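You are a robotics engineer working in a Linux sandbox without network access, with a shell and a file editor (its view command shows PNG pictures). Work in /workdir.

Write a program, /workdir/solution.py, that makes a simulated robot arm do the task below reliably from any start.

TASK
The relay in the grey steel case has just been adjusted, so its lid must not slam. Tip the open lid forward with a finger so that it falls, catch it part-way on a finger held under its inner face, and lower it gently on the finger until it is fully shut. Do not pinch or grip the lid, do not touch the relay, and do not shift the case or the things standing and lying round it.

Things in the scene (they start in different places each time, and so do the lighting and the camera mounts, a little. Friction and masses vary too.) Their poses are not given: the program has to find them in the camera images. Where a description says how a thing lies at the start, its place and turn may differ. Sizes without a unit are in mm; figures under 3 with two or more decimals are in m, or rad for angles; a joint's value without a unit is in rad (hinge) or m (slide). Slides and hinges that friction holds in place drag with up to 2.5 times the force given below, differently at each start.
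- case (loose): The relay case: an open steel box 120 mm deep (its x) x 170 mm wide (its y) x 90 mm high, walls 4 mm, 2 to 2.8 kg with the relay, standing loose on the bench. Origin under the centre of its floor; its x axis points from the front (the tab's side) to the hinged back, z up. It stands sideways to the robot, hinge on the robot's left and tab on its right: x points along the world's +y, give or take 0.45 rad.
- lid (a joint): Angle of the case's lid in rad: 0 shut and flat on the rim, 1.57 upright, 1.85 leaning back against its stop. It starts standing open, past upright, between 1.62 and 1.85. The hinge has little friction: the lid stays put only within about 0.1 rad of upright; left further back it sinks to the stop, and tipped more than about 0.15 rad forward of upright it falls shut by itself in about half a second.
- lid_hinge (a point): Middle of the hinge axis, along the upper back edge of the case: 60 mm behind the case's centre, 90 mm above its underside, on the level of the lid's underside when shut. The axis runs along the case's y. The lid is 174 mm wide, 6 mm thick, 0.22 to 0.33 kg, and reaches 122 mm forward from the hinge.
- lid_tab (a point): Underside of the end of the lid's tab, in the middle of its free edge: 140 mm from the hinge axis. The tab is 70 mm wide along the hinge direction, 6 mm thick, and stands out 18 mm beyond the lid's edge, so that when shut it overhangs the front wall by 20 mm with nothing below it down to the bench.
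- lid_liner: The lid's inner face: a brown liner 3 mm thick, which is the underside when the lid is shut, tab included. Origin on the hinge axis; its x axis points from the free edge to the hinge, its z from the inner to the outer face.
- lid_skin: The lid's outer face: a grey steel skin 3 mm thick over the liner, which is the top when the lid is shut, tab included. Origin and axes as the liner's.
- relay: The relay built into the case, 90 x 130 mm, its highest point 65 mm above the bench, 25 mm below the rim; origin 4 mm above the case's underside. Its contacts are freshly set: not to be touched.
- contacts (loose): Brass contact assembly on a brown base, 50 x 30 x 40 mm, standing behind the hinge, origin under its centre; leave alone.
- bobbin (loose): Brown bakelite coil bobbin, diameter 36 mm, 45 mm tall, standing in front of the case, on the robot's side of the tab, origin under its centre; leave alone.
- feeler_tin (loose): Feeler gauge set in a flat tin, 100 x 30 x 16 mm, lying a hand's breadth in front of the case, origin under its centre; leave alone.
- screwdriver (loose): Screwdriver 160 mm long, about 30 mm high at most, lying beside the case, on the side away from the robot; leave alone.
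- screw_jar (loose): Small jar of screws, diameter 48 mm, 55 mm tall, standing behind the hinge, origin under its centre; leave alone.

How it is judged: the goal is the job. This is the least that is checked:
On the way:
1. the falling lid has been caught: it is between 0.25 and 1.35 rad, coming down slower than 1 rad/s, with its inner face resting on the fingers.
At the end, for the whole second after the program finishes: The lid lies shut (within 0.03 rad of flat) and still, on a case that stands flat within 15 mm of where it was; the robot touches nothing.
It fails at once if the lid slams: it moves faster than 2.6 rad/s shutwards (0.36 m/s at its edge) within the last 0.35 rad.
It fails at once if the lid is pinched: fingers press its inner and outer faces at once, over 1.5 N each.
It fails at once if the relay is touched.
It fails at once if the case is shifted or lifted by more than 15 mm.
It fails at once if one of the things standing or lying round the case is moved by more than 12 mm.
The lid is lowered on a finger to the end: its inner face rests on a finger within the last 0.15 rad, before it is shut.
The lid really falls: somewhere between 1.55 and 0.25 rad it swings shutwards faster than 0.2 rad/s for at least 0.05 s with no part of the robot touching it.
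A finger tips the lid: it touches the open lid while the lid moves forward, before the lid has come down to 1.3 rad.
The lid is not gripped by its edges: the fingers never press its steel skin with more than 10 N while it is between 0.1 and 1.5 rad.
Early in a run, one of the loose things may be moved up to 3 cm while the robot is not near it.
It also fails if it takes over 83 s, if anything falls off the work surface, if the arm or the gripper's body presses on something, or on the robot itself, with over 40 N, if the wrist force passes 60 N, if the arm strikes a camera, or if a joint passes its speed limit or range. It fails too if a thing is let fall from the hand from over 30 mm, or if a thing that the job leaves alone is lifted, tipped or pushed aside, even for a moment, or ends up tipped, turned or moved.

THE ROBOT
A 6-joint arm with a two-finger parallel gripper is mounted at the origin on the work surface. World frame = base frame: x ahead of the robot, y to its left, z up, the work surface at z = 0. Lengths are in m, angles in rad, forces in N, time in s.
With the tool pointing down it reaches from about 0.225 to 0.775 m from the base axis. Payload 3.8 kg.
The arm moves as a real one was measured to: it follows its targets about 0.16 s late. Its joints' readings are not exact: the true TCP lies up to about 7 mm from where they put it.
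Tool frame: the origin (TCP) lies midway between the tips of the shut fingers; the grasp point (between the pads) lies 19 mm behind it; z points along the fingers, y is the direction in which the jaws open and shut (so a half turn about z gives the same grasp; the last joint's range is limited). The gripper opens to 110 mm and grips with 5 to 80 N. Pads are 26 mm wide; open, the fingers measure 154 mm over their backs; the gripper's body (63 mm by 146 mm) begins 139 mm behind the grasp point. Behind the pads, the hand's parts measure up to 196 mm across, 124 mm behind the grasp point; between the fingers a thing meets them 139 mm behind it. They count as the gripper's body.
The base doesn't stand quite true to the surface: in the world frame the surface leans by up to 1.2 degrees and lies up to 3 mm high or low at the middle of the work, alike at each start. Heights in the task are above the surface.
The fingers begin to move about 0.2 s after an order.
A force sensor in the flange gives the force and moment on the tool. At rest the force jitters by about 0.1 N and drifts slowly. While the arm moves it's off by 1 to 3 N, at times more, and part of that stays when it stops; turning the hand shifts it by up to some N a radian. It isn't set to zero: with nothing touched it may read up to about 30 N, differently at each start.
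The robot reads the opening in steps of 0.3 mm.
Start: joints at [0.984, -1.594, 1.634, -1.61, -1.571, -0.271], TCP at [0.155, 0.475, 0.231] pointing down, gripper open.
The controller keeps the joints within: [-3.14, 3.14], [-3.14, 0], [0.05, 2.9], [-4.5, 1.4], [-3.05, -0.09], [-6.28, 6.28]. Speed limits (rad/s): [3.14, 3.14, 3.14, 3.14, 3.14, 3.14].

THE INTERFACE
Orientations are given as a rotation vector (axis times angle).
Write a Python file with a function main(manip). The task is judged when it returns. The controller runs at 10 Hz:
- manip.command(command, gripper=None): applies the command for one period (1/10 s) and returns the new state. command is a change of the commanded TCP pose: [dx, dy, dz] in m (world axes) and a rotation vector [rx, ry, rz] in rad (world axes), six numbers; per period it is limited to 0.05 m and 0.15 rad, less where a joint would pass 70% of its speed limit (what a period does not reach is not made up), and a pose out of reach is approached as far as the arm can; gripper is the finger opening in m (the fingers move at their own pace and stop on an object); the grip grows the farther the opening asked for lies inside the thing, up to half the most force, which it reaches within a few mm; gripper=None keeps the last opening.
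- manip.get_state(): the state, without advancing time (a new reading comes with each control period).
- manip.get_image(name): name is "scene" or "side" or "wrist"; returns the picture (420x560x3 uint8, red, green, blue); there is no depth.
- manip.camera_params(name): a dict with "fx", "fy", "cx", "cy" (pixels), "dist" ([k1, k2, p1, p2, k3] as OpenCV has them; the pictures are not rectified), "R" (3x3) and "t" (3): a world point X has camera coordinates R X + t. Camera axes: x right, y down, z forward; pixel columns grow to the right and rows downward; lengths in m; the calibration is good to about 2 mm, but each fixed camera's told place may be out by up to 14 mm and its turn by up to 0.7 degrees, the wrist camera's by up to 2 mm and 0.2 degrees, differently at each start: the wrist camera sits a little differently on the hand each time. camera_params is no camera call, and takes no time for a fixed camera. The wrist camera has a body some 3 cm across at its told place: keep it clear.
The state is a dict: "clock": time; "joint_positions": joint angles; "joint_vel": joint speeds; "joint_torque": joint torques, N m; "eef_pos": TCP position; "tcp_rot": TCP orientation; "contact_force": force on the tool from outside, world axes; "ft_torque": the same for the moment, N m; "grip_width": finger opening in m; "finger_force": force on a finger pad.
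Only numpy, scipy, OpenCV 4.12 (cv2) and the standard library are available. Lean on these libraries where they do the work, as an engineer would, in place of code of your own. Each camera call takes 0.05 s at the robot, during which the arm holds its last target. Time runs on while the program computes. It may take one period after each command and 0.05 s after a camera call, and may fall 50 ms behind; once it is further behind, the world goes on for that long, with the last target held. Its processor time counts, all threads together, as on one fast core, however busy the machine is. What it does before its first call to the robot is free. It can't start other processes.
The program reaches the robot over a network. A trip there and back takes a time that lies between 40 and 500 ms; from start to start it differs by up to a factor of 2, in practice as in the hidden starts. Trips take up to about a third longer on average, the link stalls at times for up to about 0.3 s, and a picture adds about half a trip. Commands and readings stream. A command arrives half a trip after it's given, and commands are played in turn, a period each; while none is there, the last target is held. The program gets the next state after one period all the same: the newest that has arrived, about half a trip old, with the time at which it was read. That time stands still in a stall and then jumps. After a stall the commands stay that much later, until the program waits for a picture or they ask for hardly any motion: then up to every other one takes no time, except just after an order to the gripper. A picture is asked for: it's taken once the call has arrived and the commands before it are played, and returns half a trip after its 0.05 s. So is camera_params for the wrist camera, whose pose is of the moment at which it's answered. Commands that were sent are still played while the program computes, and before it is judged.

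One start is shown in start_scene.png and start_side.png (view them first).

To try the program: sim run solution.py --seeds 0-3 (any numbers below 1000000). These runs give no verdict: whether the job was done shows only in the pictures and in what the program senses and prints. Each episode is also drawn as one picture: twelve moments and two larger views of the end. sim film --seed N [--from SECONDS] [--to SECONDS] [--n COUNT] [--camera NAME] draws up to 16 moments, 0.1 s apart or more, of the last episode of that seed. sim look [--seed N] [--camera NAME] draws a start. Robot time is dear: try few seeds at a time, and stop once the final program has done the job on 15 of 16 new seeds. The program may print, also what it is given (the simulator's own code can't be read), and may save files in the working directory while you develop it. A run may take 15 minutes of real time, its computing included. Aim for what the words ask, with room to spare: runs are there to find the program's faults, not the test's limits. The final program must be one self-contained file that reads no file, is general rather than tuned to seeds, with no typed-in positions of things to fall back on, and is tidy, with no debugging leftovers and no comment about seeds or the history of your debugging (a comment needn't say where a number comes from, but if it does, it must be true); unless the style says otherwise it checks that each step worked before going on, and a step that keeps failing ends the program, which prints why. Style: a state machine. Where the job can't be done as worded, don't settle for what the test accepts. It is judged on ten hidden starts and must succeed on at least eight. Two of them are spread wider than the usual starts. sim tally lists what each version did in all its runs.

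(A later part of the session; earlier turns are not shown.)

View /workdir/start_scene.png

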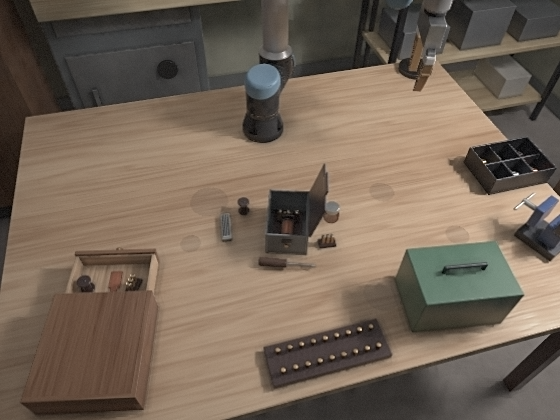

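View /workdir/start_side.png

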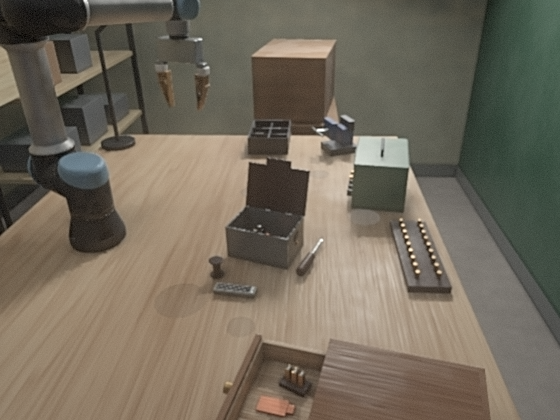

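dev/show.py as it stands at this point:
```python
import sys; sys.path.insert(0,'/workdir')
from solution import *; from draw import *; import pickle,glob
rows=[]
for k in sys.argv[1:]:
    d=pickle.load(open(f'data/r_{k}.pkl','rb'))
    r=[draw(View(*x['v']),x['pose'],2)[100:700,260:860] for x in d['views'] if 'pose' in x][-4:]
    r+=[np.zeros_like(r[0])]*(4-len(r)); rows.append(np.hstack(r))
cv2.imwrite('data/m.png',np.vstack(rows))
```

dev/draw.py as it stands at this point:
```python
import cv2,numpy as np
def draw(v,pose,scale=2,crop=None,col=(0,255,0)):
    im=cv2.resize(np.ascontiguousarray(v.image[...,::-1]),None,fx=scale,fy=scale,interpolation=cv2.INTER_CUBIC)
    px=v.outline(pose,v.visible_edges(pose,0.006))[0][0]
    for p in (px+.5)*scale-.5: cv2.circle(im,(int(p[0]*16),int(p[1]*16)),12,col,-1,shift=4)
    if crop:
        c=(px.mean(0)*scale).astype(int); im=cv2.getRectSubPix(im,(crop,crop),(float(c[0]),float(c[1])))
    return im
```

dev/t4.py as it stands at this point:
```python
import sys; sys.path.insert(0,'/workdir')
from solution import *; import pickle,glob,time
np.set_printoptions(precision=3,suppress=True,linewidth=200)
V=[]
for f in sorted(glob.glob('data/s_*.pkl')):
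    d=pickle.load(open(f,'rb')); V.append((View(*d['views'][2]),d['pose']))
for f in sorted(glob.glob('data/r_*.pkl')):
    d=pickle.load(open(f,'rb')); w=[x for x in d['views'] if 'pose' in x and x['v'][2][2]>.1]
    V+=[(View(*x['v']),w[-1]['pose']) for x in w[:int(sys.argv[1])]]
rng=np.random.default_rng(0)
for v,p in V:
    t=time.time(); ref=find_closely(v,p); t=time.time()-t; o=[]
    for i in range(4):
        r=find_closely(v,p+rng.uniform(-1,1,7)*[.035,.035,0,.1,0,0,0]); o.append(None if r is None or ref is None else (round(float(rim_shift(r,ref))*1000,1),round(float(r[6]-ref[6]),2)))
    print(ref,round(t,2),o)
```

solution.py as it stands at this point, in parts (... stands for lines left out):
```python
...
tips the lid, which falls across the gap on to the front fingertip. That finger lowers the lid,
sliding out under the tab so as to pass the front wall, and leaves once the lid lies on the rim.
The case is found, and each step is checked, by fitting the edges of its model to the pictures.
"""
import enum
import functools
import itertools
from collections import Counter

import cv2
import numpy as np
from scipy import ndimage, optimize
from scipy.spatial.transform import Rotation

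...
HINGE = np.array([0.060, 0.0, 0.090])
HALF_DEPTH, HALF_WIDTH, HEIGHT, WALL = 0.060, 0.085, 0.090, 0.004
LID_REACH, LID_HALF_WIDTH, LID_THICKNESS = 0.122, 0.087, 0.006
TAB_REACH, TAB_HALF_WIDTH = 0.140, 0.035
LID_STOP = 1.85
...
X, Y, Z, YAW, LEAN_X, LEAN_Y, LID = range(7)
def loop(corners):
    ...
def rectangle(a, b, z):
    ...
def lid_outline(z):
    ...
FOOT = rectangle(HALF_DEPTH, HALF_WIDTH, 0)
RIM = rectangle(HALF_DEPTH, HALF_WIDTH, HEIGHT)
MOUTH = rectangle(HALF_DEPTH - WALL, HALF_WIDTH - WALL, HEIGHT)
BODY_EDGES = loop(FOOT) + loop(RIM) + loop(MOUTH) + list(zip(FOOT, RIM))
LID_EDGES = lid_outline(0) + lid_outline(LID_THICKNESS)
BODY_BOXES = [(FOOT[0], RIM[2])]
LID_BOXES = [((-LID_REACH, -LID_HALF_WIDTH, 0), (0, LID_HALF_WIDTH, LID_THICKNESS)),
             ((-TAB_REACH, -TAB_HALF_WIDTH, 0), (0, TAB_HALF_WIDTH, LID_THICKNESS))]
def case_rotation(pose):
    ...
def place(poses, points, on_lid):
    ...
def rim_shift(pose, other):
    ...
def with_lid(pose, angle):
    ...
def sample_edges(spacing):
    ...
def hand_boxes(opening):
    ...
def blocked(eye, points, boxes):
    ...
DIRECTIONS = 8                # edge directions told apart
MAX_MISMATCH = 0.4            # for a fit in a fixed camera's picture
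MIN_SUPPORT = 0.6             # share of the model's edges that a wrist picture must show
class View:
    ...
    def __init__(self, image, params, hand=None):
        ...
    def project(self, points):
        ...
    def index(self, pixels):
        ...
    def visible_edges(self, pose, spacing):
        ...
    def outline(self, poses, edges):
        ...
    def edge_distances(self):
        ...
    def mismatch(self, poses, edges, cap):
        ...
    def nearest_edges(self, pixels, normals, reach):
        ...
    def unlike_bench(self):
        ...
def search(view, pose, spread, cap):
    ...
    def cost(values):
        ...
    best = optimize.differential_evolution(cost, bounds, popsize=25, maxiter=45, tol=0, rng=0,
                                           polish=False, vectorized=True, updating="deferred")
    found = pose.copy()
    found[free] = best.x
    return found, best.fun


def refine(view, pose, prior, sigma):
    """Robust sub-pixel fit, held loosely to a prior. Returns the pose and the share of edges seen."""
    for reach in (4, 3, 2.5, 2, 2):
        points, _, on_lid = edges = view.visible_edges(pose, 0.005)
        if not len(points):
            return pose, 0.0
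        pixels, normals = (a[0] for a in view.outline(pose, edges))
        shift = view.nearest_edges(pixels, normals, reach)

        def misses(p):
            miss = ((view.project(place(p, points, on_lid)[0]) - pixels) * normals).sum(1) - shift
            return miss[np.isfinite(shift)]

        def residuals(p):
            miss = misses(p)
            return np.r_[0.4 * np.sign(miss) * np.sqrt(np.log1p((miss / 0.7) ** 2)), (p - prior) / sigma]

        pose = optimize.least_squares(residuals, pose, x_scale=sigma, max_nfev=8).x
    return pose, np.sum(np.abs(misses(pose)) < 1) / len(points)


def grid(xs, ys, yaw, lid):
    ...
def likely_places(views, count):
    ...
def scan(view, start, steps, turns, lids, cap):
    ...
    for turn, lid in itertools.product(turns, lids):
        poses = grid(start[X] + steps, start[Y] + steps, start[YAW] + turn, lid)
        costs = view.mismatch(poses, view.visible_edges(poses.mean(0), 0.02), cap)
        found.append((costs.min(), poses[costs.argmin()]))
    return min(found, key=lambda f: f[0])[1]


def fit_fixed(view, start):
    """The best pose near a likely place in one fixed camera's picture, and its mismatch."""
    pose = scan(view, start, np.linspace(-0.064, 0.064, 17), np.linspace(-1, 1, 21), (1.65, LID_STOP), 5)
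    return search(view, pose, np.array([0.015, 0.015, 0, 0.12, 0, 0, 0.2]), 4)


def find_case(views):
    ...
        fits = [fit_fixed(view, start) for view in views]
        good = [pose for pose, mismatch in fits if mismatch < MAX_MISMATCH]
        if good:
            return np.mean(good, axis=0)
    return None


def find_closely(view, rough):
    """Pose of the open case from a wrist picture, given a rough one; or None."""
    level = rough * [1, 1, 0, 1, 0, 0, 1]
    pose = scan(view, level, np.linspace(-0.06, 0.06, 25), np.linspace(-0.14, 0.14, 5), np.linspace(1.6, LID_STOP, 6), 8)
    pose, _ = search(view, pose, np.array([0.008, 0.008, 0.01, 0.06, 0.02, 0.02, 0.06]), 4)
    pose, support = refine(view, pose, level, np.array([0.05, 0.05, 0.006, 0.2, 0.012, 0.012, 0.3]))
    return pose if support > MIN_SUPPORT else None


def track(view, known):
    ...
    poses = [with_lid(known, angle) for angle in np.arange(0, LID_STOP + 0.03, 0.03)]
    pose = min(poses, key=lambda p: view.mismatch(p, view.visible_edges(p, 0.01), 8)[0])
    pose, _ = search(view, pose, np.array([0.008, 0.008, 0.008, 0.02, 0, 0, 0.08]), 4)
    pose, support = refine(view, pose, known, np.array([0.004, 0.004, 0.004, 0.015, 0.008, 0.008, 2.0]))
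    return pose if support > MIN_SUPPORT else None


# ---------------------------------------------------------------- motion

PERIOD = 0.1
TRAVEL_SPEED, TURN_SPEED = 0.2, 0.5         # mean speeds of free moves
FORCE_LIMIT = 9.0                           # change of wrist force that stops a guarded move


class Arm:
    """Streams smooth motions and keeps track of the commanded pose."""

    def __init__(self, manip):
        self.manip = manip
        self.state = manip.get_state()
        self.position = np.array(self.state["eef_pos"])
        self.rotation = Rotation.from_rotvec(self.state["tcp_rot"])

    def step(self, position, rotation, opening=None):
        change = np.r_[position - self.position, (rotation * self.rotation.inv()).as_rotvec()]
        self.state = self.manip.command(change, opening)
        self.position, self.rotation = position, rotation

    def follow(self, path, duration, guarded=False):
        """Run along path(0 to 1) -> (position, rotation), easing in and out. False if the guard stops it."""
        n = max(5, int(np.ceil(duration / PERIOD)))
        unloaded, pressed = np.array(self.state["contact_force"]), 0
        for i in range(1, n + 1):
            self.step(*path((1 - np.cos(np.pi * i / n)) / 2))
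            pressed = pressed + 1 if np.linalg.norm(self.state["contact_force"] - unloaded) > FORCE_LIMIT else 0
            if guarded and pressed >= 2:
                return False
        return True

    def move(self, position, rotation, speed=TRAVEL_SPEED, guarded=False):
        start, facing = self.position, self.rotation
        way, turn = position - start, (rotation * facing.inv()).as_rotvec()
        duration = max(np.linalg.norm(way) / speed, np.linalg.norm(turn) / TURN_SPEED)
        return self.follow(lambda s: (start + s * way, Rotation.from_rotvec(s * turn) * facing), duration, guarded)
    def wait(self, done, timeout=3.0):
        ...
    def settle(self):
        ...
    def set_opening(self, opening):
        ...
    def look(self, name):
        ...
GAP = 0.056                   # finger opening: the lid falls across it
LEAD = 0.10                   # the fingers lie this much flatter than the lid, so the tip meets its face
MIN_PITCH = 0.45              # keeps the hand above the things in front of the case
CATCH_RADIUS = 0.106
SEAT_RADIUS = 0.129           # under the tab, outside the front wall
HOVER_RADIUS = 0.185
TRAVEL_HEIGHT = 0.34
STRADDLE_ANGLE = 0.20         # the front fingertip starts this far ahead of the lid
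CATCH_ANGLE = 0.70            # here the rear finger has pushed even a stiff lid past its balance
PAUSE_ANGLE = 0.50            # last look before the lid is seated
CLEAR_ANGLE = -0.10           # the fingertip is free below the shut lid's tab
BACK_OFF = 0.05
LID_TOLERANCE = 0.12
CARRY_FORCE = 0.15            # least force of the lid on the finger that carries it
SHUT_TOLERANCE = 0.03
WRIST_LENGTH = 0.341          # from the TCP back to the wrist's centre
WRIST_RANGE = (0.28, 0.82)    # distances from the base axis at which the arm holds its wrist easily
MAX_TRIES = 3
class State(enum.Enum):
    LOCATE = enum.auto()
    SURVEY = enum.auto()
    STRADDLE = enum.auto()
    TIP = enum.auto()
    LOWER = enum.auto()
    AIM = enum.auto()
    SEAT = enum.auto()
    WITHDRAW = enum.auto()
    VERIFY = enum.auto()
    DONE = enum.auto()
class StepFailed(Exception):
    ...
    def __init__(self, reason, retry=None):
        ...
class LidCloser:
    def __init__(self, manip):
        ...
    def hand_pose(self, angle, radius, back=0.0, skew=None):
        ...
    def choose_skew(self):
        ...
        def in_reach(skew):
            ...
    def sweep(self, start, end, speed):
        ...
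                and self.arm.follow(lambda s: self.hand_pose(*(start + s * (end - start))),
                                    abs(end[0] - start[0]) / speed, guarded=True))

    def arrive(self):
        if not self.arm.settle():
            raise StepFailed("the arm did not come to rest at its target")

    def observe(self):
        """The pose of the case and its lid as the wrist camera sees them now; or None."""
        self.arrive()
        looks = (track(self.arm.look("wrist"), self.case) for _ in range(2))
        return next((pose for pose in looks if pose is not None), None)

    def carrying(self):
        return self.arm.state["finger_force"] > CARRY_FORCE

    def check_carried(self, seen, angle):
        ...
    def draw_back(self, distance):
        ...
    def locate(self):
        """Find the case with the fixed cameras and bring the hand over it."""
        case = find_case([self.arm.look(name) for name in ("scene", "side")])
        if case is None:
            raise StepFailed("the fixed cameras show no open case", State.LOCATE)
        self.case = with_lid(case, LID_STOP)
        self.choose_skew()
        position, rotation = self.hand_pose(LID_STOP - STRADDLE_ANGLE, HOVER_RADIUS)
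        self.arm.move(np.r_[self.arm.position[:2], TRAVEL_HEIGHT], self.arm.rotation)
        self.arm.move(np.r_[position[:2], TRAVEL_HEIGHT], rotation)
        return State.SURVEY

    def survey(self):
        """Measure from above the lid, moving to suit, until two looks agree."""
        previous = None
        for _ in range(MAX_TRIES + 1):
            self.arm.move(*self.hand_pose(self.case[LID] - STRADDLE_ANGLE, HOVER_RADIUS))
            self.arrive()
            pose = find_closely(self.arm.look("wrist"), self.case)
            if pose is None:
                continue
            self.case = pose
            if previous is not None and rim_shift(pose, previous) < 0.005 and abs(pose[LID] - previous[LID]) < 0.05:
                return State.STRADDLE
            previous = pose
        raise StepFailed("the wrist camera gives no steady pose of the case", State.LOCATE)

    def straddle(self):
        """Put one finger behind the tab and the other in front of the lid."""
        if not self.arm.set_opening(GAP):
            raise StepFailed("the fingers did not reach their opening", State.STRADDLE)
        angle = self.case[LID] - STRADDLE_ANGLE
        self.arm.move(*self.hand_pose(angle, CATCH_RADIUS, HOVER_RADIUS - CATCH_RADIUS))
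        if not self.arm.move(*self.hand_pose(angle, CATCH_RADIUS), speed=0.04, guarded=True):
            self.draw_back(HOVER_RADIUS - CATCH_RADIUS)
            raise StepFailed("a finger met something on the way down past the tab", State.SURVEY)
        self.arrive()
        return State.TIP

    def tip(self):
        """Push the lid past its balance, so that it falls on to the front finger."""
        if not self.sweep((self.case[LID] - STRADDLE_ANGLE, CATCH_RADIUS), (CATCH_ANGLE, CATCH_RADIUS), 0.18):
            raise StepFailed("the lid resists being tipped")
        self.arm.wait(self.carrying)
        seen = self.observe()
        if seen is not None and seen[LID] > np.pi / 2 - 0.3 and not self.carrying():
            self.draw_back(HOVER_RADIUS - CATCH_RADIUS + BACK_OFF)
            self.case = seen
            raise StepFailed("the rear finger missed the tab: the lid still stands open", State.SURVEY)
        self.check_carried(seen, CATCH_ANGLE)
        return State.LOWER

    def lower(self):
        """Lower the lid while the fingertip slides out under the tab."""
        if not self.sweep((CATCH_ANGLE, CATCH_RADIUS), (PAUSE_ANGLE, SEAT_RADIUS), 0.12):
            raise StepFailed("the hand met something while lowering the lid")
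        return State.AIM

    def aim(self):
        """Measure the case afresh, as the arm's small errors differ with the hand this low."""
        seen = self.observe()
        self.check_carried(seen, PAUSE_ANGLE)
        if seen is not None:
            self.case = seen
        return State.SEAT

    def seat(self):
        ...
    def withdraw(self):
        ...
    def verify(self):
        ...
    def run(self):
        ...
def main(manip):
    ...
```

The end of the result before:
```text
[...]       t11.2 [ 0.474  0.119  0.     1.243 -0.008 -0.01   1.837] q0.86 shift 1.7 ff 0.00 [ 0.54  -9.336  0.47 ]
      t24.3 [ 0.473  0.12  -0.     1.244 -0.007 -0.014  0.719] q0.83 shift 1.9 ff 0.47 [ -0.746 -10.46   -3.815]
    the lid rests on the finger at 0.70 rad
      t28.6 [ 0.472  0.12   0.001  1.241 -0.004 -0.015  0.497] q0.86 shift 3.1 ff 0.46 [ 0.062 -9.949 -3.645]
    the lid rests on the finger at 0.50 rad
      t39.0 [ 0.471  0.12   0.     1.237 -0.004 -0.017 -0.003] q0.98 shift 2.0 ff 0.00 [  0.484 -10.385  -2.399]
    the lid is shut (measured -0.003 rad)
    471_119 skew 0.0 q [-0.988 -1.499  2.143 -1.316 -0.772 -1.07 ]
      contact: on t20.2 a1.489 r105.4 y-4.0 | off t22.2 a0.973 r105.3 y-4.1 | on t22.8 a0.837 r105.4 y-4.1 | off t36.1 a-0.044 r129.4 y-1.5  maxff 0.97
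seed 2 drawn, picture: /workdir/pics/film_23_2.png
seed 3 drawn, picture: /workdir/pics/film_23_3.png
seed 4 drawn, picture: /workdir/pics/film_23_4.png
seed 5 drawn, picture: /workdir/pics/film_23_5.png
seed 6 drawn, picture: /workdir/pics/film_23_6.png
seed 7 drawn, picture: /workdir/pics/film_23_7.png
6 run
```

```bash
cd /workdir; python3 - <<'E'
s=open('solution.py').read()
def rep(a,b):
    global s
    assert a in s,a
    s=s.replace(a,b)
a=s.index('def find_closely'); b=s.index('# ---------------------------------------------------------------- motion')
s=s[:a]+'''def best_fit(view, start, spread, prior, sigma):
    """Refine from a start and from searches round it. The best supported pose, or None if all are poor."""
    level_spread = spread * [1, 1, 0, 1, 0, 0, 1]
    starts = [start, search(view, start, level_spread, 4)[0], search(view, start, spread, 4)[0]]
    pose, support = max((refine(view, s, prior, sigma) for s in starts), key=lambda fit: fit[1])
    return pose if support > MIN_SUPPORT else None


def find_closely(view, rough):
    """Pose of the open case from a wrist picture, given a rough one; or None."""
    level = rough * [1, 1, 0, 1, 0, 0, 1]
    steps, turns, lids = np.linspace(-0.06, 0.06, 25), np.linspace(-0.14, 0.14, 5), np.linspace(1.6, LID_STOP, 6)
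    return best_fit(view, scan(view, level, steps, turns, lids, 8),
                    spread=np.array([0.008, 0.008, 0.01, 0.06, 0.02, 0.02, 0.06]),
                    prior=level, sigma=np.array([0.05, 0.05, 0.006, 0.2, 0.012, 0.012, 0.3]))


def track(view, known):
    """Pose from a wrist picture when the body is known closely and the lid may be anywhere; or None."""
    poses = [with_lid(known, angle) for angle in np.arange(0, LID_STOP + 0.03, 0.03)]
    start = min(poses, key=lambda p: view.mismatch(p, view.visible_edges(p, 0.01), 8)[0])
    return best_fit(view, start, spread=np.array([0.008, 0.008, 0.008, 0.02, 0, 0, 0.08]),
                    prior=known, sigma=np.array([0.004, 0.004, 0.004, 0.015, 0.008, 0.008, 2.0]))


'''+s[b:]
rep("CATCH_ANGLE = 0.70 ","CATCH_ANGLE = 0.62 ")
rep("PAUSE_ANGLE = 0.50 ","PAUSE_ANGLE = 0.47 ")
rep("(PAUSE_ANGLE, SEAT_RADIUS), 0.12)","(PAUSE_ANGLE, SEAT_RADIUS), 0.08)")
rep('''FORCE_LIMIT = 9.0                           # change of wrist force that stops a guarded move
''','''WRIST_LIMIT = 10.0                          # rise of the drifting wrist force that stops a guarded move
DRIFT_READINGS = 12                         # the rise is taken over this many readings
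PAD_LIMIT = 4.0                             # force on a pad that stops a guarded move
''')
rep('''        unloaded, pressed = np.array(self.state["contact_force"]), 0
        for i in range(1, n + 1):
            self.step(*path((1 - np.cos(np.pi * i / n)) / 2))
            pressed = pressed + 1 if np.linalg.norm(self.state["contact_force"] - unloaded) > FORCE_LIMIT else 0
            if guarded and pressed >= 2:
                return False
        return True
''','''        for i in range(1, n + 1):
            self.step(*path((1 - np.cos(np.pi * i / n)) / 2))
            if guarded and self.pressing():
                return False
        return True

    def pressing(self):
        """Whether the last two readings both show more force than the lid can account for."""
        before = np.array(self.readings[0]["contact_force"])
        return all(s["finger_force"] > PAD_LIMIT or np.linalg.norm(s["contact_force"] - before) > WRIST_LIMIT
                   for s in list(self.readings)[-2:])
''')
rep('''        self.position, self.rotation = position, rotation

''','''        self.position, self.rotation = position, rotation
        if self.state["clock"] > self.readings[-1]["clock"]:
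            self.readings.append(self.state)

''')
rep('''        self.state = manip.get_state()
''','''        self.state = manip.get_state()
        self.readings = deque([self.state], DRIFT_READINGS)
''')
rep("import Counter","import Counter, deque")
open('solution.py','w').write(s)
h=open('dev/hook.py').read()
a=h.index('def refine('); b=h.index('def fit_fixed')
h=h[:a]+'''_bf=best_fit;_q=[]
def refine(*a):
    r=_refine(*a); _q.append(r); return r
def best_fit(view,start,spread,prior,sigma):
    _q.clear(); p=_bf(view,start,spread,prior,sigma); r=max(_q,key=lambda f:f[1]); _views[-1].update(pose=r[0],prior=prior,q=r[1])
    s=_log[-1][2]
    print('  t%.1f'%s['clock'],r[0],'q%.2f'%r[1],'shift %.1f'%(1000*rim_shift(r[0],prior)),'ff %.2f'%s['finger_force']); return p
'''+h[b:]
open('dev/hook.py','w').write(h)
E
cat > dev/t5.py <<'E'
import sys; sys.path.insert(0,'/workdir')
from solution import *; import pickle,glob,time
np.set_printoptions(precision=3,suppress=True,linewidth=200)
rng=np.random.default_rng(0)
for f in sorted(glob.glob('data/r_*.pkl')):
    d=pickle.load(open(f,'rb')); F=np.array([s['contact_force'] for _,_,s in d['log'] if s['grip_width']<.06])
    print(f,'max rise',np.linalg.norm(F[12:]-F[:-12],axis=1).max().round(1))
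    w=[x for x in d['views'] if 'pose' in x]; hov=[x for x in w if x['v'][2][2]>.1]; ref=hov[-1]['pose']
    for x in w:
        v=View(*x['v']); o=[];t=time.time()
        for i in range(3):
            if x['v'][2][2]>.1: r=find_closely(v,ref+rng.uniform(-1,1,7)*[.035,.035,0,.1,0,0,0]); g=ref
            else: r=track(v,ref+rng.uniform(-1,1,7)*[.004,.004,.006,.01,.005,.005,0]); g=x['pose']
            o.append(None if r is None else (round(float(rim_shift(r,g))*1000,1),round(float(r[6]-g[6]),2)))
        print('   lid %.2f'%g[6],o,round((time.time()-t)/3,2))
E
OMP_NUM_THREADS=1 python3 dev/t5.py
```

```text
data/r_471_119.pkl max rise 3.5
   lid 1.84 [(0.5, 0.0), (0.5, 0.0), (0.5, 0.0)] 1.09
   lid 1.84 [(0.1, 0.0), (0.0, 0.0), (0.1, -0.0)] 1.1
   lid 0.72 [(0.6, -0.0), (9.0, -0.01), (0.8, 0.0)] 0.53
   lid 0.50 [(0.5, -0.0), (0.2, 0.0), (0.3, 0.0)] 0.54
   lid -0.00 [(0.8, -0.01), (0.2, -0.0), (0.7, -0.0)] 0.44
data/r_476_-96.pkl max rise 2.6
   lid 1.84 [(0.3, -0.0), (0.4, -0.0), (0.4, -0.0)] 1.06
   lid 1.84 [(0.2, -0.0), (0.3, -0.0), (0.3, -0.0)] 1.1
   lid 0.69 [(0.6, 0.0), (0.4, 0.0), (0.6, -0.0)] 0.53
   lid 0.45 [(0.2, 0.0), (0.7, -0.0), (0.5, -0.0)] 0.54
   lid -0.00 [(1.6, -0.01), (3.1, -0.02), (1.3, -0.01)] 0.44
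   lid -0.00 [(0.8, -0.0), (2.8, -0.02), (0.5, -0.0)] 0.45
data/r_478_-97.pkl max rise 3.0
   lid 1.84 [(0.6, -0.0), (0.6, -0.0), (0.6, -0.0)] 1.1
   lid 1.84 [(0.4, 0.0), (0.4, 0.0), (0.4, 0.0)] 1.12
   lid 1.84 [(0.3, -0.0), (0.3, 0.0), (0.3, -0.0)] 1.07
   lid 1.84 [(0.1, 0.0), (0.2, -0.0), (0.2, -0.0)] 1.02
   lid 1.29 [(0.7, 0.0), (0.8, 0.0), (0.9, 0.0)] 0.51
data/r_492_236.pkl max rise 4.1
   lid 1.69 [(0.4, -0.01), (0.4, -0.01), (0.4, -0.01)] 0.95
   lid 1.69 [(0.3, -0.0), (0.3, -0.0), (0.3, -0.0)] 1.02
   lid 0.71 [(2.5, 0.0), (1.0, 0.0), (6.1, -0.01)] 0.51
   lid 0.44 [(3.0, -0.01), (3.0, -0.0), (3.4, -0.0)] 0.47
   lid -0.01 [(3.8, 0.01), (3.8, 0.01), (3.8, 0.01)] 0.39
   lid -0.00 [(1.0, 0.0), (0.8, -0.0), (1.1, 0.0)] 0.4
data/r_495_236.pkl max rise 2.5
   lid 1.69 [(0.4, -0.01), (0.4, -0.01), (0.4, -0.01)] 0.97
   lid 1.69 [(0.3, -0.0), (0.3, -0.0), (0.3, -0.0)] 0.97
   lid 1.10 [(5.2, -0.99), (0.4, -0.0), (0.7, -0.0)] 0.48
data/r_513_-73.pkl max rise 2.5
   lid 1.63 [(2.5, 0.02), (2.5, 0.02), (2.5, 0.02)] 0.9
   lid 1.63 [(0.1, 0.0), (0.0, 0.0), (0.0, 0.0)] 0.93
   lid 0.72 [(8.7, -0.0), (0.6, -0.0), (0.3, -0.0)] 0.46
   lid 0.50 [(0.7, -0.0), (0.4, 0.0), (0.1, -0.0)] 0.47
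   lid -0.00 [(0.8, -0.01), (0.4, -0.0), (1.0, -0.0)] 0.39
data/r_552_-158.pkl max rise 2.7
   lid 1.84 [(0.6, 0.0), (0.6, 0.0), (0.6, 0.0)] 1.07
   lid 1.84 [(0.0, -0.0), (0.0, 0.0), (0.0, -0.0)] 1.11
   lid 0.69 [(2.0, 0.03), (1.8, 0.02), (0.3, -0.0)] 0.59
   lid 0.50 [(0.9, 0.0), (0.9, -0.0), (0.6, 0.0)] 0.53
   lid -0.00 [None, (0.6, -0.0), (0.8, -0.01)] 0.52
data/r_556_221.pkl max rise 3.5
   lid 1.62 [(7.4, 0.09), (10.7, 0.0), (10.5, 0.0)] 1.14
   lid 1.62 [(17.6, 0.09), (4.1, 0.02), (10.0, 0.02)] 1.12
   lid 1.62 [(0.4, -0.0), (0.4, -0.0), (0.4, -0.0)] 1.17
   lid 1.62 [(0.0, 0.0), (0.1, 0.0), (0.1, 0.0)] 1.24
   lid 0.69 [(0.2, 0.0), (0.9, -0.0), (0.7, -0.0)] 0.53
   lid 0.49 [(0.4, -0.0), (0.4, -0.0), (0.7, -0.0)] 0.5
   lid -0.00 [(0.7, -0.0), (0.8, -0.01), None] 0.52
data/r_569_76.pkl max rise 3.0
   lid 1.83 [(0.4, -0.0), (0.4, -0.0), (0.4, -0.0)] 1.19
   lid 1.83 [(0.0, -0.0), (0.0, -0.0), (0.0, 0.0)] 1.23
   lid 0.68 [(0.7, -0.0), (0.3, -0.0), (0.4, -0.0)] 0.58
   lid 0.49 [(0.4, 0.0), (0.3, 0.0), (0.1, 0.0)] 0.57
   lid -0.00 [(0.6, -0.0), (0.9, -0.0), (0.9, -0.01)] 0.46
data/r_593_-69.pkl max rise 2.6
   lid 1.75 [(1.0, 0.0), (1.1, 0.0), (1.0, 0.0)] 1.21
   lid 1.75 [(0.0, -0.0), (0.0, 0.0), (0.1, 0.0)] 1.3
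   lid 0.66 [(7.5, 0.01), (4.8, -0.01), (7.5, 0.01)] 0.57
   lid 0.48 [(0.3, 0.0), (0.3, -0.0), (0.3, 0.0)] 0.58
   lid -0.00 [(0.8, -0.0), (0.5, -0.0), (0.3, -0.0)] 0.49
```

```bash
cd /workdir; python3 dev/show.py 556_221 >/dev/null; python3 - <<'E'
import sys; sys.path[:0]=['/workdir','/workdir/dev']
from solution import *; from draw import *; import pickle
d=pickle.load(open('data/r_556_221.pkl','rb')); w=[x for x in d['views'] if 'pose' in x]
r=[]
for i in (0,1):
  v=View(*w[i]['v'])
  r+=[cv2.resize(v.image[...,::-1],None,fx=3,fy=3,interpolation=cv2.INTER_CUBIC)[220:900,680:1300],draw(v,w[3]['pose'],3)[220:900,680:1300]]
cv2.imwrite('data/m.png',np.hstack(r))
E
```

View /workdir/data/m.png

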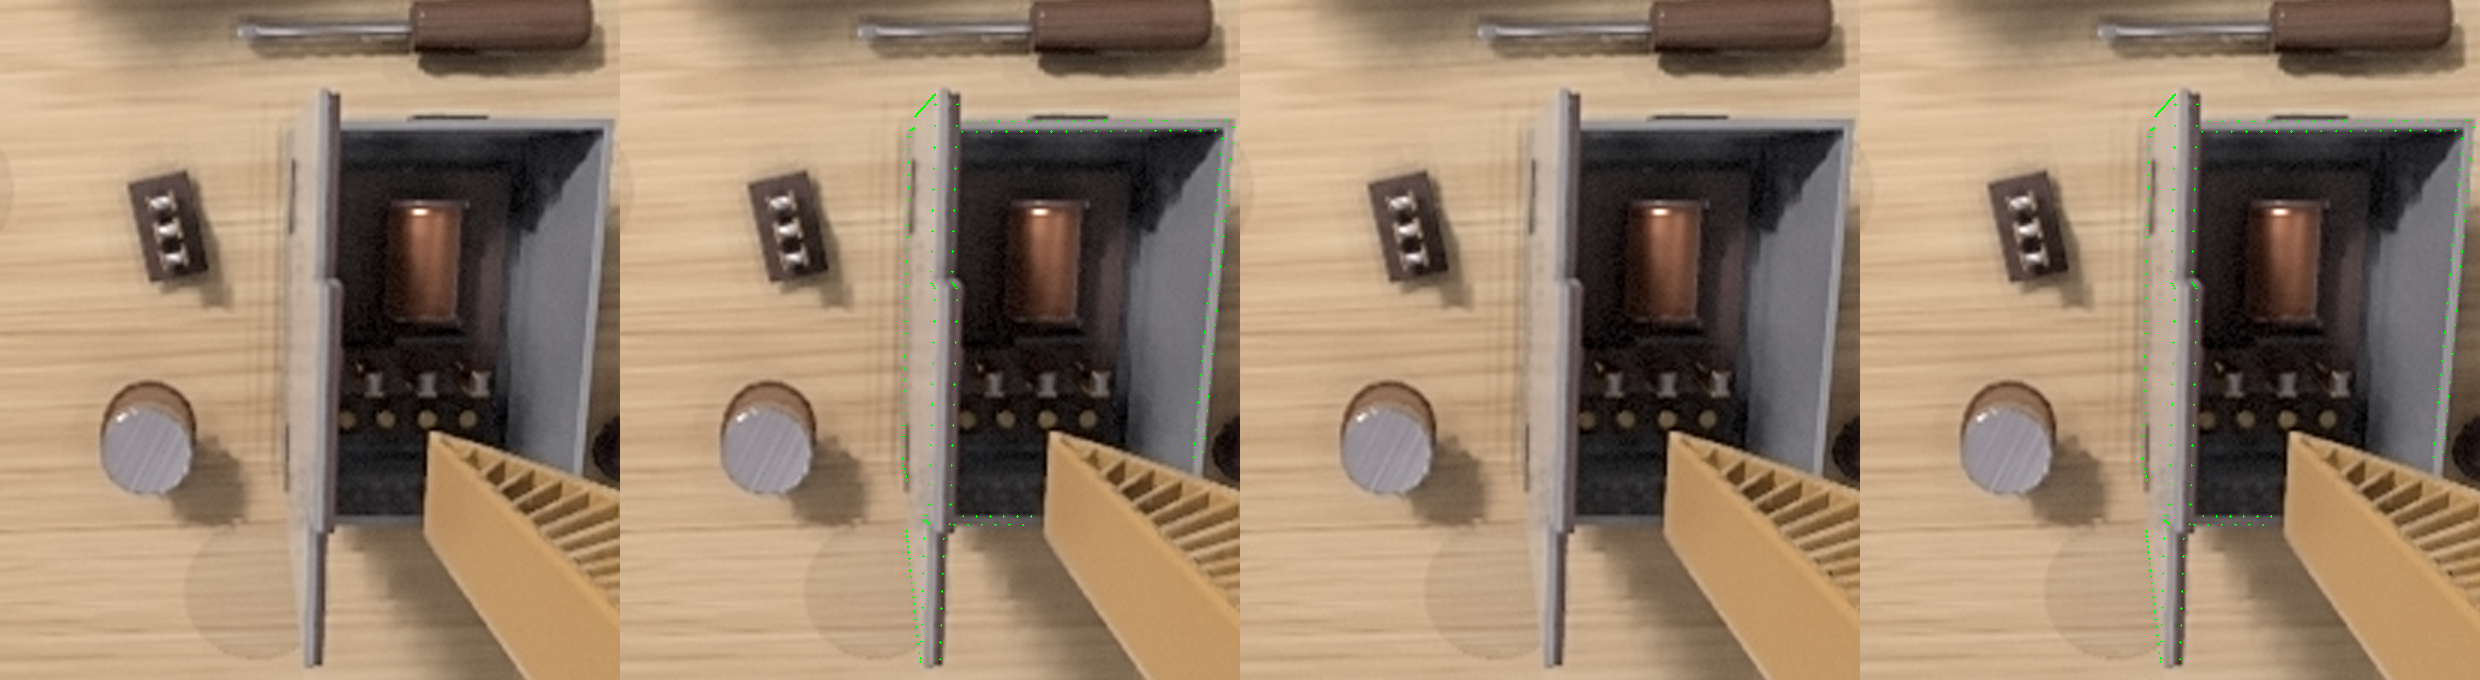

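```bash
cd /workdir; python3 - <<'E'
s=open('solution.py').read()
def rep(a,b):
    global s
    assert a in s,a
    s=s.replace(a,b)
rep('''def best_fit(view, start, spread, prior, sigma):
    """Refine from a start and from searches round it. The best supported pose, or None if all are poor."""
    level_spread = spread * [1, 1, 0, 1, 0, 0, 1]
    starts = [start, search(view, start, level_spread, 4)[0], search(view, start, spread, 4)[0]]
    pose, support = max((refine(view, s, prior, sigma) for s in starts), key=lambda fit: fit[1])
''','''def best_fit(view, starts, spread, prior, sigma):
    """Refine from the starts and from a search round each. The best supported pose; None if all are poor."""
    starts = starts + [search(view, start, spread, 4)[0] for start in starts]
    pose, support = max((refine(view, start, prior, sigma) for start in starts), key=lambda fit: fit[1])
''')
rep("best_fit(view, scan(view, level, steps, turns, lids, 8),","best_fit(view, [scan(view, level, steps, turns, lids, 8)],")
rep('''def track(view, known):
    """Pose from a wrist picture when the body is known closely and the lid may be anywhere; or None."""
    poses = [with_lid(known, angle) for angle in np.arange(0, LID_STOP + 0.03, 0.03)]
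    start = min(poses, key=lambda p: view.mismatch(p, view.visible_edges(p, 0.01), 8)[0])
    return best_fit(view, start, spread=np.array([0.008, 0.008, 0.008, 0.02, 0, 0, 0.08]),
                    prior=known,''','''def track(view, expected):
    """Pose from a wrist picture, with the body near where it is expected and the lid anywhere; or None."""
    poses = [with_lid(expected, angle) for angle in np.arange(0, LID_STOP + 0.03, 0.03)]
    likeliest = min(poses, key=lambda p: view.mismatch(p, view.visible_edges(p, 0.01), 8)[0])
    return best_fit(view, [expected, likeliest], spread=np.array([0.008, 0.008, 0.008, 0.02, 0, 0, 0.08]),
                    prior=expected,''')
rep('''    def observe(self):
        """The pose of the case and its lid as the wrist camera sees them now; or None."""
        self.arrive()
        looks = (track(self.arm.look("wrist"), self.case) for _ in range(2))''','''    def observe(self, expected_lid):
        """The pose of the case and its lid as the wrist camera sees them now; or None."""
        self.arrive()
        looks = (track(self.arm.look("wrist"), with_lid(self.case, expected_lid)) for _ in range(2))''')
rep('''        seen = self.observe()
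        if seen is not None and seen''','''        seen = self.observe(CATCH_ANGLE)
        if seen is not None and seen''')
rep('''self.observe()
        self.check_carried(seen, PAUSE''','''self.observe(PAUSE_ANGLE)
        self.check_carried(seen, PAUSE''')
rep("self.observe()","self.observe(0.0)")
rep('''        case = find_case([self.arm.look(name) for name in ("scene", "side")])
        if case is None:
            raise StepFailed("the fixed cameras show no open case", State.LOCATE)
        self.case = with_lid(case, LID_STOP)
        self.choose_skew()
        position, rotation = self.hand_pose(LID_STOP - STRADDLE_ANGLE, HOVER_RADIUS)
''','''        self.case = find_case([self.arm.look(name) for name in ("scene", "side")])
        if self.case is None:
            raise StepFailed("the fixed cameras show no open case", State.LOCATE)
        self.choose_skew()
        position, rotation = self.hand_pose(SURVEY_ANGLES[0], HOVER_RADIUS)
''')
rep('''"""Measure from above the lid, moving to suit, until two looks agree."""''','''"""Measure the case with the wrist camera until two looks from different places agree."""''')
rep('''        for _ in range(MAX_TRIES + 1):
            self.arm.move(*self.hand_pose(self.case[LID] - STRADDLE_ANGLE, HOVER_RADIUS))''','''        for angle in SURVEY_ANGLES:
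            self.arm.move(*self.hand_pose(angle, HOVER_RADIUS))''')
rep('''            if previous is not None and rim_shift(pose, previous) < 0.005 and abs(pose[LID] - previous[LID]) < 0.05:
                return State.STRADDLE
''','''            if previous is not None and rim_shift(pose, previous) < 0.005 and abs(pose[LID] - previous[LID]) < 0.06:
                return State.STRADDLE
''')
rep("STRADDLE_ANGLE = 0.20 ","SURVEY_ANGLES = (1.35, 1.45, 1.40, 1.30)    # all face the dark liner, which stands out well\nSTRADDLE_ANGLE = 0.20 ")
rep('''            self.draw_back(HOVER_RADIUS - CATCH_RADIUS + BACK_OFF)
            self.case = seen
''','''            self.draw_back(HOVER_RADIUS - CATCH_RADIUS)
            self.arm.move(*self.hand_pose(1.0, HOVER_RADIUS + BACK_OFF))
''')
open('solution.py','w').write(s)
E
sed -i 's/r=track(v,ref+/r=track(v,with_lid(ref,x["pose"][6]+.02)+/' dev/t5.py; OMP_NUM_THREADS=1 python3 dev/t5.py | grep -v rise
cat solution.py dev/hook.py > dev/dbg.py
(cat solution.py; cat <<'E'

def _skew(self): self.skew = 0.55 if self.case[1]<0 else -0.5
LidCloser.choose_skew=_skew
E
cat dev/hook.py) > dev/skew.py
python3 - <<'E'
import sys; sys.path[:0]=['/workdir','/workdir/dev']
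import solution as S, kin, numpy as np
c=S.LidCloser.__new__(S.LidCloser)
for x,y in [(.36,-.22),(.36,.05),(.38,.32),(.68,-.22),(.62,-.15),(.68,.32)]:
  for dy in (-.8,0,.8):
    c.case=np.array([x,y,0,np.pi/2+dy,0,0,1.85])
    try: c.choose_skew()
    except S.StepFailed as e: print(x,y,dy,e); continue
    q=np.array([0,-1.4,1.5,-1.6,-1.57,0]);Q=[];E=0;zs=[]
    for a in [(1.35,.185),(1.65,.106,.08)]+[(t,.106) for t in np.linspace(1.65,.62,6)]+[(.47,.129),(-.1,.129),(-.1,.129,.05)]:
        q,e=kin.ik(*c.hand_pose(*a),q);Q.append(q);E=max(E,e);zs.append(kin.fk(q)[2][2,3])
    Q=np.array(Q);print(x,y,dy,'skew %.2f'%c.skew,'err %.3f'%E,Q.min(0),Q.max(0),'w1z %.2f'%min(zs))
E
```

```text
   lid 1.84 [(0.5, 0.0), (0.5, 0.0), (0.5, 0.0)] 1.0
   lid 1.84 [(0.0, 0.0), (0.0, 0.0), (0.0, 0.0)] 1.0
   lid 0.72 [(0.3, -0.0), (1.6, 0.0), (8.2, 0.01)] 0.71
   lid 0.50 [(0.5, -0.0), (0.2, 0.0), (0.3, 0.0)] 0.69
   lid -0.00 [(0.9, -0.01), (0.3, -0.0), (0.7, -0.0)] 0.55
   lid 1.84 [(0.4, -0.0), (0.4, -0.0), (0.4, -0.0)] 1.0
   lid 1.84 [(0.2, -0.0), (0.3, -0.0), (0.3, -0.0)] 0.94
   lid 0.69 [(0.5, 0.0), (0.5, 0.0), (0.6, -0.0)] 0.63
   lid 0.45 [(0.2, 0.0), (0.8, -0.0), (0.5, -0.0)] 0.56
   lid -0.00 [(1.6, -0.01), (1.3, -0.01), (1.3, -0.01)] 0.47
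   lid -0.00 [(0.8, -0.0), (0.8, -0.0), (0.5, -0.0)] 0.49
   lid 1.84 [(0.6, -0.0), (0.6, -0.0), (0.6, -0.0)] 0.89
   lid 1.84 [(0.4, 0.0), (0.4, 0.0), (0.4, 0.0)] 0.99
   lid 1.84 [(0.3, 0.0), (0.3, 0.0), (0.3, -0.0)] 0.93
   lid 1.84 [(0.1, 0.0), (0.2, -0.0), (0.2, 0.0)] 0.98
   lid 1.29 [(0.7, 0.0), (0.8, -0.0), (0.9, 0.0)] 0.79
   lid 1.69 [(0.4, -0.01), (0.4, -0.01), (0.4, -0.01)] 0.91
   lid 1.69 [(0.3, -0.0), (0.3, -0.0), (0.3, -0.0)] 0.95
   lid 0.71 [(2.5, 0.0), (1.0, 0.0), (6.1, -0.01)] 0.69
   lid 0.44 [(3.0, -0.01), (3.0, -0.0), (3.4, -0.0)] 0.71
   lid -0.01 [(3.8, 0.01), (3.8, 0.01), (3.8, 0.01)] 0.58
   lid -0.00 [(0.9, 0.0), (0.8, -0.0), (1.1, 0.0)] 0.6
   lid 1.69 [(0.4, -0.01), (0.4, -0.01), (0.4, -0.01)] 0.99
   lid 1.69 [(0.3, -0.0), (0.3, -0.0), (0.3, -0.0)] 0.99
   lid 1.10 [(0.7, 0.0), (3.6, 0.02), (0.6, -0.0)] 0.75
   lid 1.63 [(2.5, 0.02), (2.5, 0.02), (2.5, 0.02)] 0.96
   lid 1.63 [(0.0, 0.0), (0.0, 0.0), (0.0, 0.0)] 1.01
   lid 0.72 [(0.6, 0.0), (0.7, -0.0), (0.3, -0.0)] 0.71
   lid 0.50 [(0.8, -0.0), (0.4, 0.0), (0.1, -0.0)] 0.7
   lid -0.00 [(0.8, -0.01), (0.3, -0.0), (1.0, -0.0)] 0.58
   lid 1.84 [(0.6, 0.0), (0.6, 0.0), (0.6, 0.0)] 0.99
   lid 1.84 [(0.0, -0.0), (0.0, 0.0), (0.0, -0.0)] 0.96
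   lid 0.69 [(0.9, 0.0), (0.6, 0.0), (0.3, -0.0)] 0.61
   lid 0.50 [(1.0, 0.0), (1.0, -0.0), (0.5, 0.0)] 0.58
   lid -0.00 [(0.5, -0.0), (0.5, -0.0), (0.8, -0.01)] 0.52
   lid 1.62 [(7.4, 0.09), (10.7, 0.0), (10.5, 0.0)] 0.84
   lid 1.62 [(17.6, 0.09), (4.1, 0.02), (10.0, 0.02)] 0.91
   lid 1.62 [(0.4, -0.0), (0.4, -0.0), (0.4, -0.0)] 1.02
   lid 1.62 [(0.1, 0.0), (0.1, 0.0), (0.1, 0.0)] 0.93
   lid 0.69 [(0.2, 0.0), (1.0, -0.0), (0.7, -0.0)] 0.65
   lid 0.49 [(0.4, -0.0), (0.4, -0.0), (0.7, -0.0)] 0.63
   lid -0.00 [(0.7, -0.0), (0.8, -0.01), (0.8, -0.01)] 0.58
   lid 1.83 [(0.4, -0.0), (0.4, -0.0), (0.4, -0.0)] 0.96
   lid 1.83 [(0.0, 0.0), (0.0, -0.0), (0.0, 0.0)] 0.96
   lid 0.68 [(0.8, -0.0), (0.2, -0.0), (0.4, -0.0)] 0.67
   lid 0.49 [(0.4, -0.0), (0.2, 0.0), (0.1, 0.0)] 0.71
   lid -0.00 [(0.6, -0.0), (1.0, -0.0), (0.9, -0.01)] 0.55
   lid 1.75 [(1.0, 0.0), (1.1, 0.0), (1.0, 0.0)] 0.99
   lid 1.75 [(0.0, -0.0), (0.0, 0.0), (0.1, 0.0)] 0.96
   lid 0.66 [(7.6, 0.01), (4.8, -0.01), (7.5, 0.01)] 0.61
   lid 0.48 [(0.4, 0.0), (0.3, -0.0), (0.3, 0.0)] 0.59
   lid -0.00 [(0.8, -0.0), (0.5, -0.0), (0.3, -0.0)] 0.56
0.36 -0.22 -0.8 skew 0.00 err 0.000 [-1.7  -1.81  1.62 -1.69 -1.55 -1.24] [-0.66 -1.31  1.99 -1.06 -0.89  0.14] w1z 0.33
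0.36 -0.22 0 skew 0.00 err 0.000 [-1.24 -1.89  1.11 -1.63 -1.55 -1.42] [-0.7  -0.82  1.96 -0.75 -1.24 -0.7 ] w1z 0.34
0.36 -0.22 0.8 skew -0.10 err 0.000 [-1.03 -2.04  0.51 -1.53 -1.56 -1.83] [-0.87 -0.5   2.04 -0.46 -1.48 -1.61] w1z 0.34
0.36 0.05 -0.8 skew 0.20 err 0.000 [-1.6  -2.11  1.53 -1.59 -1.44 -1.22] [-0.15 -1.63  2.48 -0.95 -0.88  0.64] w1z 0.33
0.36 0.05 0 skew 0.00 err 0.000 [-1.05 -1.94  1.75 -1.65 -1.55 -1.33] [ 0.02 -1.3   2.   -0.99 -1.02  0.02] w1z 0.34
0.36 0.05 0.8 skew 0.00 err 0.000 [-0.54 -2.07  1.23 -1.55 -1.56 -1.47] [-0.07 -0.89  2.06 -0.78 -1.34 -0.87] w1z 0.34
0.38 0.32 -0.8 skew 0.60 err 0.000 [-0.74 -1.9   1.17 -1.74 -1.09 -0.81] [ 0.19 -1.22  2.56 -1.15 -0.5   0.89] w1z 0.30
0.38 0.32 0 skew 0.00 err 0.000 [-0.58 -1.81  1.37 -1.89 -1.55 -0.98] [ 0.58 -1.44  2.33 -1.38 -0.61  0.58] w1z 0.32
0.38 0.32 0.8 skew 0.00 err 0.000 [-0.15 -1.6   1.34 -1.69 -1.55 -1.27] [ 0.61 -0.95  1.72 -0.9  -0.96 -0.19] w1z 0.34
0.68 -0.22 -0.8 skew 0.00 err 0.000 [-1.13 -1.2   0.51 -1.84 -1.55 -0.66] [-0.39 -0.85  1.68 -1.23 -0.5   0.41] w1z 0.30
0.68 -0.22 0 skew -0.35 err 0.000 [-1.   -1.46  0.72 -2.12 -1.4  -1.21] [-0.46 -0.58  1.6  -0.8  -0.69 -0.43] w1z 0.32
0.68 -0.22 0.8 the case's tab is out of reach
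0.62 -0.15 -0.8 skew 0.00 err 0.000 [-1.17 -1.4   0.92 -1.91 -1.55 -0.73] [-0.32 -1.11  1.95 -1.39 -0.52  0.48] w1z 0.30
0.62 -0.15 0 skew -0.05 err 0.000 [-0.91 -1.34  0.61 -1.72 -1.54 -1.23] [-0.32 -0.54  1.44 -0.63 -0.9  -0.32] w1z 0.33
0.62 -0.15 0.8 the case's tab is out of reach
0.68 0.32 -0.8 skew 0.00 err 0.024 [-0.26 -1.32  0.   -3.66 -1.56  0.94] [ 0.31 -0.52  2.4  -1.08 -0.69  1.11] w1z 0.17
0.68 0.32 0 skew 0.00 err 0.001 [-0.32 -1.09  0.   -1.76 -1.55 -0.66] [ 0.37 -0.59  1.51 -0.99 -0.51  0.37] w1z 0.30
0.68 0.32 0.8 skew -0.50 err 0.000 [-0.25 -1.49  0.78 -2.32 -1.3  -1.19] [ 0.25 -0.59  1.68 -0.89 -0.58 -0.49] w1z 0.30
```

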